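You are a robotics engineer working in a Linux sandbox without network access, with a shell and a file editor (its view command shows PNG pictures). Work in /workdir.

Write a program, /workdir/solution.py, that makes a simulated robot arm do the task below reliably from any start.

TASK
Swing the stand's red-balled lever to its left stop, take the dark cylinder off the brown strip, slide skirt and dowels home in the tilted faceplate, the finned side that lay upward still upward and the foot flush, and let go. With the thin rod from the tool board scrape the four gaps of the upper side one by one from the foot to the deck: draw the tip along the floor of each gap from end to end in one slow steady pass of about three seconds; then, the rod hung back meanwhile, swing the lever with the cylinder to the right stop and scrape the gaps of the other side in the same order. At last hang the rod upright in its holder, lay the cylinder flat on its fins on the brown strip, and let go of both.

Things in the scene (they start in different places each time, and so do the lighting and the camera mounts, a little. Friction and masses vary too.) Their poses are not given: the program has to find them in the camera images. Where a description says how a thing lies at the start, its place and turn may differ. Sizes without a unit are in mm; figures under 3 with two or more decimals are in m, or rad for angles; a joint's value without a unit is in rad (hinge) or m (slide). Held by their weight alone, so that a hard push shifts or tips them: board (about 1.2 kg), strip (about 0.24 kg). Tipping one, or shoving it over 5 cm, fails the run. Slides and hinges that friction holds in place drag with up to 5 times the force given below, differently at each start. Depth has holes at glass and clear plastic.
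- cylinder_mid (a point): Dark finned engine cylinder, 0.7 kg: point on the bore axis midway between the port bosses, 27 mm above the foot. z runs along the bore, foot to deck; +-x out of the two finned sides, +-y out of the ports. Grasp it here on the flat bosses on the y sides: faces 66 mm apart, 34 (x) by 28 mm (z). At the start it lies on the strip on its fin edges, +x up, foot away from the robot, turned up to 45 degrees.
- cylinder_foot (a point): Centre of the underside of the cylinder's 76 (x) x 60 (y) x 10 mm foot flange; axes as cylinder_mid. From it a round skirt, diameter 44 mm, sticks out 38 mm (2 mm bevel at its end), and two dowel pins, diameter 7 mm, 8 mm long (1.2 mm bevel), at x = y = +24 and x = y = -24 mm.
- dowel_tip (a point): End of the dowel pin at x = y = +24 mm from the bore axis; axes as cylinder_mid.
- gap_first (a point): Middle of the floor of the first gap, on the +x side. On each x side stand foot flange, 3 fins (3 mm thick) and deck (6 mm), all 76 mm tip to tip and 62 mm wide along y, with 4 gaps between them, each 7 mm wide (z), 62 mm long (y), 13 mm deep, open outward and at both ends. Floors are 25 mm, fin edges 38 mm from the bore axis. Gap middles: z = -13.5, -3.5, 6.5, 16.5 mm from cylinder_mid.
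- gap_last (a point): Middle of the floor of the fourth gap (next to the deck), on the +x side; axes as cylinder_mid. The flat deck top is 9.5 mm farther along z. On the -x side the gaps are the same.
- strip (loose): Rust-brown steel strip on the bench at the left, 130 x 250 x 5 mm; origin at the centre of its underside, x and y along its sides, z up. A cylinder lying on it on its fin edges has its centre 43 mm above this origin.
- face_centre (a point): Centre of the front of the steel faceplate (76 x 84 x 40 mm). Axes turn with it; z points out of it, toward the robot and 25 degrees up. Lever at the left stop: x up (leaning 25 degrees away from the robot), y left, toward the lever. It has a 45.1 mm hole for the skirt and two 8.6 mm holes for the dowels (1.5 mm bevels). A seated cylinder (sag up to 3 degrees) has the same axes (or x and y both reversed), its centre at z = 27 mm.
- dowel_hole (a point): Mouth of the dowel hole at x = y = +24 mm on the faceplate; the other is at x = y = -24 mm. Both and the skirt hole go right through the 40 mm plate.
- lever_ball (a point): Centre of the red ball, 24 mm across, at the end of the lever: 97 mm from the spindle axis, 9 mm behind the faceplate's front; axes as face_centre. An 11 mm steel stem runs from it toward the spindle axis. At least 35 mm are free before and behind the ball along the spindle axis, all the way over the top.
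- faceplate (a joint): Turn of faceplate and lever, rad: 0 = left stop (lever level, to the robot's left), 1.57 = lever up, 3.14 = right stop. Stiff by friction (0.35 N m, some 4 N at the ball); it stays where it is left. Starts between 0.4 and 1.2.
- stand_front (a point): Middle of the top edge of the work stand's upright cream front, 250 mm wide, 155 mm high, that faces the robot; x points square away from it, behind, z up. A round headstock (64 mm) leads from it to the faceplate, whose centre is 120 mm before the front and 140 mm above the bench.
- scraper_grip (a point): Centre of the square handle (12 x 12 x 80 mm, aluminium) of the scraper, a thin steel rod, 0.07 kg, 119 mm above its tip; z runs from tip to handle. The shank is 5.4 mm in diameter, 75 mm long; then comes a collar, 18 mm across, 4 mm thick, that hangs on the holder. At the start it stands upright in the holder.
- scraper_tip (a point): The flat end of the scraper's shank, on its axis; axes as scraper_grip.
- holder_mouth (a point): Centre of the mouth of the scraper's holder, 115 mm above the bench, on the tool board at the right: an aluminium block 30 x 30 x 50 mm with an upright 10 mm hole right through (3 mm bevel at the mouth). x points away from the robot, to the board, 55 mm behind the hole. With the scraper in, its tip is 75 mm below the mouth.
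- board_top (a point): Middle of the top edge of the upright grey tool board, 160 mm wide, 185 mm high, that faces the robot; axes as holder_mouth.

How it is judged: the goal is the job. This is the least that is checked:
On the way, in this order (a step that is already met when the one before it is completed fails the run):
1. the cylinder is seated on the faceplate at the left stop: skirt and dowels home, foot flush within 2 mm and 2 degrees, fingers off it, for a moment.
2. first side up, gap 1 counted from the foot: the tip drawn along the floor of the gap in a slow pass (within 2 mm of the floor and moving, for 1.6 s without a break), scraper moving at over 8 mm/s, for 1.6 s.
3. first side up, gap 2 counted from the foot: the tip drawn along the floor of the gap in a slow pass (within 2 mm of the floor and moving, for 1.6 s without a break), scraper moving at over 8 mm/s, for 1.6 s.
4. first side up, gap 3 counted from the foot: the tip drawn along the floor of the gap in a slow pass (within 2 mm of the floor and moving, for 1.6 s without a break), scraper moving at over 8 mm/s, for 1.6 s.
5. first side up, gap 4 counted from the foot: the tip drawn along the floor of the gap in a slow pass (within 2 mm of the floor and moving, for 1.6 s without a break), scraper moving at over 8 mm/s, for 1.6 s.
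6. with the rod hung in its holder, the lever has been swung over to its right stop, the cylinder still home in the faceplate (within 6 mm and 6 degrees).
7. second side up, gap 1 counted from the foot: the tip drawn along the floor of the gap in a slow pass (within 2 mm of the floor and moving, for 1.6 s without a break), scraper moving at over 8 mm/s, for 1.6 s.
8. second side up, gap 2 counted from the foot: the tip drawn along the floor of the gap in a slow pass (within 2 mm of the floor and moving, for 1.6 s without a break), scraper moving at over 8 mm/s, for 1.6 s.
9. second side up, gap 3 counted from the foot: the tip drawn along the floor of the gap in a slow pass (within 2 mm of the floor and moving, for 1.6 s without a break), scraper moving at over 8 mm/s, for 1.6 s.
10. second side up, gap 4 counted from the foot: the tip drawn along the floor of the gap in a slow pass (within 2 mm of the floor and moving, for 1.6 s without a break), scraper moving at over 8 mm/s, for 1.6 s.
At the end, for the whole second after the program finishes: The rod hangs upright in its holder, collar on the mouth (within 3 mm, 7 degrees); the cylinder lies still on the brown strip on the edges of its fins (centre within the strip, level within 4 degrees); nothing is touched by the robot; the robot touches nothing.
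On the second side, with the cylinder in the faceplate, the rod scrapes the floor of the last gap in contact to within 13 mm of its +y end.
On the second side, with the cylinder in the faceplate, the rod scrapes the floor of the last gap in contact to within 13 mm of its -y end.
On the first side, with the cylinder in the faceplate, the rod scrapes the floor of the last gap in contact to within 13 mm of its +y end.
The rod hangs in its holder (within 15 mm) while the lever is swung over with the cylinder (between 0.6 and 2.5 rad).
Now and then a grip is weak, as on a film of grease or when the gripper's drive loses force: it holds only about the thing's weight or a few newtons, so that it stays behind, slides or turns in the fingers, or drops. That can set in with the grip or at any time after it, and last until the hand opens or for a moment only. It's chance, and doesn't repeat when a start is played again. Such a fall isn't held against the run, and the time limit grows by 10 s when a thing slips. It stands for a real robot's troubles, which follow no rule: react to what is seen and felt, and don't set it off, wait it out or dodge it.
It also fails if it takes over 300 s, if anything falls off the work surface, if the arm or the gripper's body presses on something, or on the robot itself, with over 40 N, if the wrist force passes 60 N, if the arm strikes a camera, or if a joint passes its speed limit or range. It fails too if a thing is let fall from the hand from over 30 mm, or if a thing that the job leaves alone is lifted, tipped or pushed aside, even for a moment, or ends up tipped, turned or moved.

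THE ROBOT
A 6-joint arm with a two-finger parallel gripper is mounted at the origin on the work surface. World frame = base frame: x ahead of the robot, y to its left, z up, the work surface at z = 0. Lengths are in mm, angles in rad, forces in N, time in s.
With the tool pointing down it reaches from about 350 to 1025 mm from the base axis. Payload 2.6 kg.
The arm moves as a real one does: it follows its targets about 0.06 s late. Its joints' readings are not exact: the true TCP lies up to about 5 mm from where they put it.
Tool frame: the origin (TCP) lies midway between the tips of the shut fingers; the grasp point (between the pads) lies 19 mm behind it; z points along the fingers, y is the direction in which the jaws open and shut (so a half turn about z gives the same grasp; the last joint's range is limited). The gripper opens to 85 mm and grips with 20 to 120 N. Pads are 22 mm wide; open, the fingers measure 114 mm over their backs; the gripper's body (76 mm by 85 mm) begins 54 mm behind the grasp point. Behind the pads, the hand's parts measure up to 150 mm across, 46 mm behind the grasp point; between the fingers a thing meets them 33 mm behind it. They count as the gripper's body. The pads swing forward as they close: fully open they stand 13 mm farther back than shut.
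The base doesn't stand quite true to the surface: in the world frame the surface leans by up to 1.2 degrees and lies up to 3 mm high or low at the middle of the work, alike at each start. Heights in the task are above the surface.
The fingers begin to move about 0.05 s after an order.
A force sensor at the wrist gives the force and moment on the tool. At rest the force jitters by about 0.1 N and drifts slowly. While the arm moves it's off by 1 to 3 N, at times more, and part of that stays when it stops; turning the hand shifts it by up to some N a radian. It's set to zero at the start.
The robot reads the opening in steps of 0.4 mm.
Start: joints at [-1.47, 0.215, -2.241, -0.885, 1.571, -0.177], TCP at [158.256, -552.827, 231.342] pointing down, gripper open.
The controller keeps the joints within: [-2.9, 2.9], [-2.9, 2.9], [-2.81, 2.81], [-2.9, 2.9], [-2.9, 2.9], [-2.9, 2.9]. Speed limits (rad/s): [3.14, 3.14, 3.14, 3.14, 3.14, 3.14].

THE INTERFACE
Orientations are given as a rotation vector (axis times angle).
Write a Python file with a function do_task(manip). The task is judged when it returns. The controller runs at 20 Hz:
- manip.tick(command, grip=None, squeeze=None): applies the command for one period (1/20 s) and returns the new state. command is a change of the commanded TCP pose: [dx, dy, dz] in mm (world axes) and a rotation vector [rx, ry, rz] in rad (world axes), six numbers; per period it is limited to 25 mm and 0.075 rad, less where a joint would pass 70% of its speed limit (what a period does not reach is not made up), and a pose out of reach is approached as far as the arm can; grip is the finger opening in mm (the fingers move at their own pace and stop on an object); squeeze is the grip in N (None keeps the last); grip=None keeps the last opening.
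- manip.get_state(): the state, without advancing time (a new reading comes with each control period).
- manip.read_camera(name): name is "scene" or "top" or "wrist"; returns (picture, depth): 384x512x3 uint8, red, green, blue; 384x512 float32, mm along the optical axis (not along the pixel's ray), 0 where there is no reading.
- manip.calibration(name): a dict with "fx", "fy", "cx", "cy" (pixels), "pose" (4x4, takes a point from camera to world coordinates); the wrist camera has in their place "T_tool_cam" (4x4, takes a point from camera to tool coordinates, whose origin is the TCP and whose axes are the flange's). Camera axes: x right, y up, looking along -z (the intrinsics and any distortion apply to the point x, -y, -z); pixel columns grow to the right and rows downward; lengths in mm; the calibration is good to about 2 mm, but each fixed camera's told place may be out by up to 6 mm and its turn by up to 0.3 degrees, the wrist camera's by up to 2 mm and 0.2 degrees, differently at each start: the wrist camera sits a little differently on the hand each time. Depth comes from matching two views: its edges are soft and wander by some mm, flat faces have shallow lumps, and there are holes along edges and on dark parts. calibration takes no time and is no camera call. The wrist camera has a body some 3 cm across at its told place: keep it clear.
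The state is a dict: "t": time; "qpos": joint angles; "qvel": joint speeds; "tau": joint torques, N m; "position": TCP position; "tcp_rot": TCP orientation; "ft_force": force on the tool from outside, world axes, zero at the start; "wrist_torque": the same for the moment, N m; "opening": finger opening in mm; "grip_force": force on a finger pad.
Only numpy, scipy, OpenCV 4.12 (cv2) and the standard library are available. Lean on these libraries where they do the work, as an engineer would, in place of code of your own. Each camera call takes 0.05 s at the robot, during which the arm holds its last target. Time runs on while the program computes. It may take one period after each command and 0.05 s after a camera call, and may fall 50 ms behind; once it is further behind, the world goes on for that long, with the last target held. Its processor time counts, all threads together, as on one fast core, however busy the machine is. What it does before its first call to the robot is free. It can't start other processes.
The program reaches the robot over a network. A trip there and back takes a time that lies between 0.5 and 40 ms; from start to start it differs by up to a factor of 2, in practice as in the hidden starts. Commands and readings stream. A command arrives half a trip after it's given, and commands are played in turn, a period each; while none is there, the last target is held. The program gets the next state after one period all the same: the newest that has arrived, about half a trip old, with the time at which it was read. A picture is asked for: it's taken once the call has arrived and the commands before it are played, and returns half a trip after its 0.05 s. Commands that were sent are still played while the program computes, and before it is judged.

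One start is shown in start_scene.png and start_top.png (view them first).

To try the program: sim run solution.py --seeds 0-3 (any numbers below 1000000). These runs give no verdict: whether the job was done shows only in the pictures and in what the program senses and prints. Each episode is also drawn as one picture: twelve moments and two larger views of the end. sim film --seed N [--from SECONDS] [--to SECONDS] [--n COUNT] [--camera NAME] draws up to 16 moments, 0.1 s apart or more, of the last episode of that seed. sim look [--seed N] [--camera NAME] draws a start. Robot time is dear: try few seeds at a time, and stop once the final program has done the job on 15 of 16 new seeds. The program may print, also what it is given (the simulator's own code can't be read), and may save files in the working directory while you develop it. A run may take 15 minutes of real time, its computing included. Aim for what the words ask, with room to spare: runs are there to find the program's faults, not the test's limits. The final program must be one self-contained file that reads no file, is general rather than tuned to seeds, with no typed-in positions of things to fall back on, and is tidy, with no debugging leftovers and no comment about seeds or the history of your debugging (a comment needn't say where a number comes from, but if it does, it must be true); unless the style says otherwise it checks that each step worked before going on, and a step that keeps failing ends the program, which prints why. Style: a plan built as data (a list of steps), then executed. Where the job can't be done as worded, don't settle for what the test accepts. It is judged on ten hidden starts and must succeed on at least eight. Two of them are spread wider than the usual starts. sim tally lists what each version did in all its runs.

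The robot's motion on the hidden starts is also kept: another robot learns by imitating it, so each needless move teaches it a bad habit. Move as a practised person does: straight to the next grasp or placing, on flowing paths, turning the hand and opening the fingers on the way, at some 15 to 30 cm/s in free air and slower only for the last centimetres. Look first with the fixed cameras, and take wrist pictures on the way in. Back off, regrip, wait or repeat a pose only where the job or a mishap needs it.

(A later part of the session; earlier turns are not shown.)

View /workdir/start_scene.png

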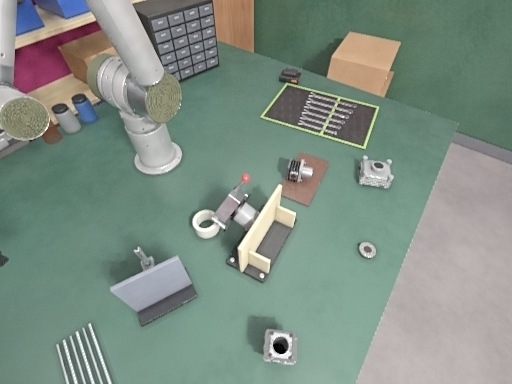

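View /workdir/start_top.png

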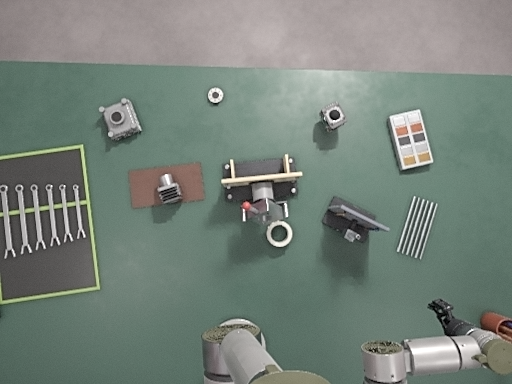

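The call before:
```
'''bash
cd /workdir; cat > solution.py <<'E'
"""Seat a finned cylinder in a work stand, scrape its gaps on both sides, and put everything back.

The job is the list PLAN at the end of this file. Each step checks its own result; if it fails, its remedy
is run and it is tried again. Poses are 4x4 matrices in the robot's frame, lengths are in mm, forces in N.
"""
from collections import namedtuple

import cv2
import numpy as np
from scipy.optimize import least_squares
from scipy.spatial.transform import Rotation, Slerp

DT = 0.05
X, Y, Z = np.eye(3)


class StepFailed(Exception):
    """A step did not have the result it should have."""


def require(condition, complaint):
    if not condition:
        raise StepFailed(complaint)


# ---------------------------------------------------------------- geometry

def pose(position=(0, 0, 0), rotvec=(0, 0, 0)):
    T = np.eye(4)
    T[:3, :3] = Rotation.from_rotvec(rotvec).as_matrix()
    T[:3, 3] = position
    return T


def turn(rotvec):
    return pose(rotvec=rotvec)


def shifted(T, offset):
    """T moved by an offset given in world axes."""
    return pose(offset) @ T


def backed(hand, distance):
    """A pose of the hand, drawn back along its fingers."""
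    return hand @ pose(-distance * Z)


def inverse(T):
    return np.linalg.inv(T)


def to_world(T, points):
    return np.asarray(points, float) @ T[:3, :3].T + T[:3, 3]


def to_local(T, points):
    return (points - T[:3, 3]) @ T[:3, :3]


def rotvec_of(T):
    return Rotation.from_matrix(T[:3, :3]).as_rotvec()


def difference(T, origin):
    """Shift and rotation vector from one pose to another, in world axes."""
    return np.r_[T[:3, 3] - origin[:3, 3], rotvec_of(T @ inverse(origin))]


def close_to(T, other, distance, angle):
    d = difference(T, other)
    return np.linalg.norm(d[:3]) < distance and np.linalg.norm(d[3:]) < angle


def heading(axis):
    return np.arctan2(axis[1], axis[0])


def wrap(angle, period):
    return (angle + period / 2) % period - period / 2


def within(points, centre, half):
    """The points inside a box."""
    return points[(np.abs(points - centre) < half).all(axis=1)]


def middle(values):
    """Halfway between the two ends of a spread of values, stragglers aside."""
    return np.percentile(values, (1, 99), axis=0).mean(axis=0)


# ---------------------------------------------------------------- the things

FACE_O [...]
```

```text
seed 3: ran (59.58 s, 1.96 s of it while the program computed)
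  peaks (forces smoothed over 0.04 s; joint_speed as a share of its limit): {'wrist_N': 33.05, 'joint_speed': 0.37}
  printed:
    0.0 survey the bench
    0.0 approach the stand
    stand [-3.06  1.04 -0.22] [27.08] 26484
    3.6 swing the lever to its left stop
    lever [-5.46 19.11 13.42 -0.27]
    7.0 grasp the cylinder
    cyl [-0.5  -1.04  8.76] [-6.36 -0.    0.  ] 7067
    11.5 carry the cylinder to the faceplate
    11.8 s, could not carry the cylinder to the faceplate: the grip gave way
    11.8 get the hand off the cylinder
    cyl [1.97 1.12 0.02] [-0.54  1.75  0.1 ] 18009
    12.2 grasp the cylinder
    cyl [-0.24 -0.73  1.42] [ 0.79  0.   -0.  ] 7343
    15.7 carry the cylinder to the faceplate
    cyl [-1.35  0.56  0.13] [-0.12 -0.78 -0.  ] 18506
    stand [ 0.56 -1.46 -0.79] [-0.21] 29867
    sides 0.89
    18.8 seat the cylinder
    seated [-0.28  0.76  1.  ] [ 4.74  2.61 11.43]
    fins 1.3 0.62 [-0.13  0.59 -0.12] [ 0.02 -0.18 -0.48]
    home? 0.59
    20.6 take the rod
    holder [-1.   -5.24] 1.0 [27.75 28.5 ]
    rod [-1.81  1.15  0.  ] -68.0 372
    25.1 bring the rod to the gaps
    held rod [0.04 0.   0.71] 0.1 344
    shank 0.6
    fins 1.4 0.87 [-1.65  2.48  1.  ] [ 0.03 -1.33  0.24]
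    gaps -0.3 0.76 -2.3
    27.6 scrape gap 1
    gap 0 [24.93 27.5  -0.72] [ 25.06 -29.87  -0.98] F [5.69 1.54 0.84] 1.2 8.3
    held rod [ 0.24  0.   -0.02] -0.2 344
    32.5 scrape gap 2
    gap 1 [ 24.67 -28.38  -0.41] [24.25 29.91  0.43] F [ 6.03 -1.24  1.16] 3.1 7.5
    held rod [-0.06  0.    0.12] 0.5 342
    37.1 scrape gap 3
    gap 2 [24.56 27.36 -0.65] [ 24.42 -29.75   0.18] F [5.92 1.39 2.12] 3.1 8.5
    held rod [ 0.19  0.   -0.18] -0.4 364
    41.8 scrape gap 4
    gap 3 [ 24.87 -28.51  -0.38] [24.42 30.74  0.54] F [ 5.89 -1.57  1.2 ] 3.6 6.7
    held rod [ 0.04  0.   -0.18] -0.3 340
    46.4 hang the rod up
    held rod [-0.02  0.   -0.01] 0.1 348
    holder [-0.2   0.63] -0.1 [27.72 28.58]
    held rod [ 10.72  -0.6  -31.84] -10.4 413
    hung [  1.68 -11.91 -31.3  -10.63  -0.44  -0.14] [-1.86  1.24 11.55]
    50.3 s, could not hang the rod up: the rod is not down in its holder
    50.3 get the rod back into its holder
    held rod [-0.25  0.   -0.5 ] 0.3 388
    held rod [-4.59  0.   33.07] 10.0 333
    holder [-6.55  5.02] 0.2 [28.39 28.24]
    held rod [ 10.34  -0.   -31.34] -9.9 422
    hung [  2.04 -11.06 -31.69 -10.    -0.41  -0.12] [-3.87  2.54 12.55]
    54.5 s, could not get the rod back into its holder: the rod is not down in its holder
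    54.5 get the rod back into its holder
    held rod [-0.26 -0.    0.05] 0.1 405
    held rod [-4.93  0.   33.06] 10.5 333
    holder [-5.7   4.36] -0.1 [29.25 28.66]
    57.5 s, could not get the rod back into its holder: the hand ran into something
    57.5 get the rod back into its holder
    held rod [  1.69  -0.   -16.41] -2.7 381
    58.0 s, could not get the rod back into its holder: the hand ran into something
    58.0 get the rod back into its holder
    held rod [0.28 0.   0.  ] -0.5 392
    58.2 s, could not get the rod back into its holder: the hand ran into something
    Giving up: could not hang the rod up in 5 tries.
    record 92411
seed 4: ran (61.82 s, 1.9 s of it while the program computed)
  peaks (forces smoothed over 0.04 s; joint_speed as a share of its limit): {'wrist_N': 40.95, 'joint_speed': 0.37}
  printed:
    0.0 survey the bench
    0.0 approach the stand
    stand [-0.21  0.31  0.44] [50.83] 25031
    3.5 swing the lever to its left stop
    lever [-7.07 19.48  8.9   0.45]
    7.8 grasp the cylinder
    cyl [-0.13 -1.3   6.6 ] [-1.5 -0.   0. ] 7132
    12.6 carry the cylinder to the faceplate
    cyl [ 0.4   0.55 -0.66] [-0.18  0.48  0.04] 18513
    stand [ 0.62 -1.17  0.38] [0.05] 30462
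    sides 0.6
    15.5 seat the cylinder
    seated [-1.    0.33  1.  ] [ 7.34  0.68 14.66]
    fins 1.4 0.58 [-0.    1.35  0.  ] [ 0.11 -0.22 -0.13]
    home? 0.28
    17.6 take the rod
    holder [-1.51 -4.32] 2.1 [27.48 27.42]
    rod [-1.86 -0.77  0.  ] 57.3 375
    22.2 bring the rod to the gaps
    held rod [-0.03 -0.   -0.34] -0.3 360
    shank 1.2
    fins 1.3 0.91 [-1.73  1.8   0.92] [-0.01 -0.98 -0.33]
    gaps 0.1 0.84 -2.2
    25.1 scrape gap 1
    gap 0 [24.04 27.32 -0.65] [ 24.06 -29.23   0.22] F [6.31 1.14 0.36] 2.4 7.6
    held rod [-0.05  0.    0.67] 0.2 355
    30.0 scrape gap 2
    gap 1 [ 24.76 -28.37  -1.  ] [24.22 30.36  0.26] F [ 6.   -1.34 -0.11] 4.3 8.1
    held rod [-0.11 -0.    0.91] 0.4 346
    34.5 scrape gap 3
    gap 2 [24.26 27.31 -0.86] [ 24.5  -29.28   0.12] F [ 6.36  2.3  -0.56] 3.9 7.8
    held rod [-0.09  0.    0.79] 0.3 347
    39.2 scrape gap 4
    gap 3 [ 25.   -28.33  -0.99] [24.41 30.89  0.65] F [ 6.85 -1.77  0.91] 5.0 10.5
    held rod [-0.2   0.    0.75] 0.5 343
    43.9 hang the rod up
    held rod [0.01 0.   0.6 ] 0.6 346
    holder [0.04 0.67] -0.0 [27.4  27.46]
    held rod [ 11.59  -1.2  -33.  ] -10.7 522
    hung [ -0.85 -12.84 -33.01 -10.77   1.24  -0.13] [-1.41  1.58 11.77]
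    48.4 s, could not hang the rod up: the rod is not down in its holder
    48.4 get the rod back into its holder
    held rod [ 0.01  0.   -0.79] -0.3 568
    held rod [-5.25  0.   35.65] 10.7 330
    holder [-4.53  8.15] 0.1 [28.14 28.16]
    held rod [ 11.45  -0.   -32.35] -10.4 563
    hung [  0.39 -12.77 -32.24 -10.5    1.2   -0.11] [-3.63  2.93 14.29]
    52.6 s, could not get the rod back into its holder: the rod is not down in its holder
    52.6 get the rod back into its holder
    held rod [-0.33 -0.   -0.23] 0.2 530
    held rod [-5.2   0.   33.82] 10.2 349
    holder [-3.52  7.36] -0.1 [28.9  29.22]
    held rod [ 11.69  -0.   -31.78] -10.8 456
    hung [  0.66 -13.25 -31.93 -10.99   1.21  -0.12] [-4.07  2.94 16.74]
    56.9 s, could not get the rod back into its holder: the rod is not down in its holder
    56.9 get the rod back into its holder
    held rod [0.08 0.   0.06] -0.1 492
    held rod [-5.85  0.   32.19] 11.2 334
    holder [-3.93  8.59] 0.0 [31.   30.07]
    60.0 s, could not get the rod back into its holder: the hand ran into something
    60.0 get the rod back into its holder
    held rod [ 0.27 -0.    1.25] -0.5 356
    60.4 s, could not get the rod back into its holder: the hand ran into something
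    Giving up: could not hang the rod up in 5 tries.
    record 70482
seed 3 drawn, picture: /workdir/pics/film_32_3.png
seed 4 drawn, picture: /workdir/pics/film_32_4.png
2 run
```

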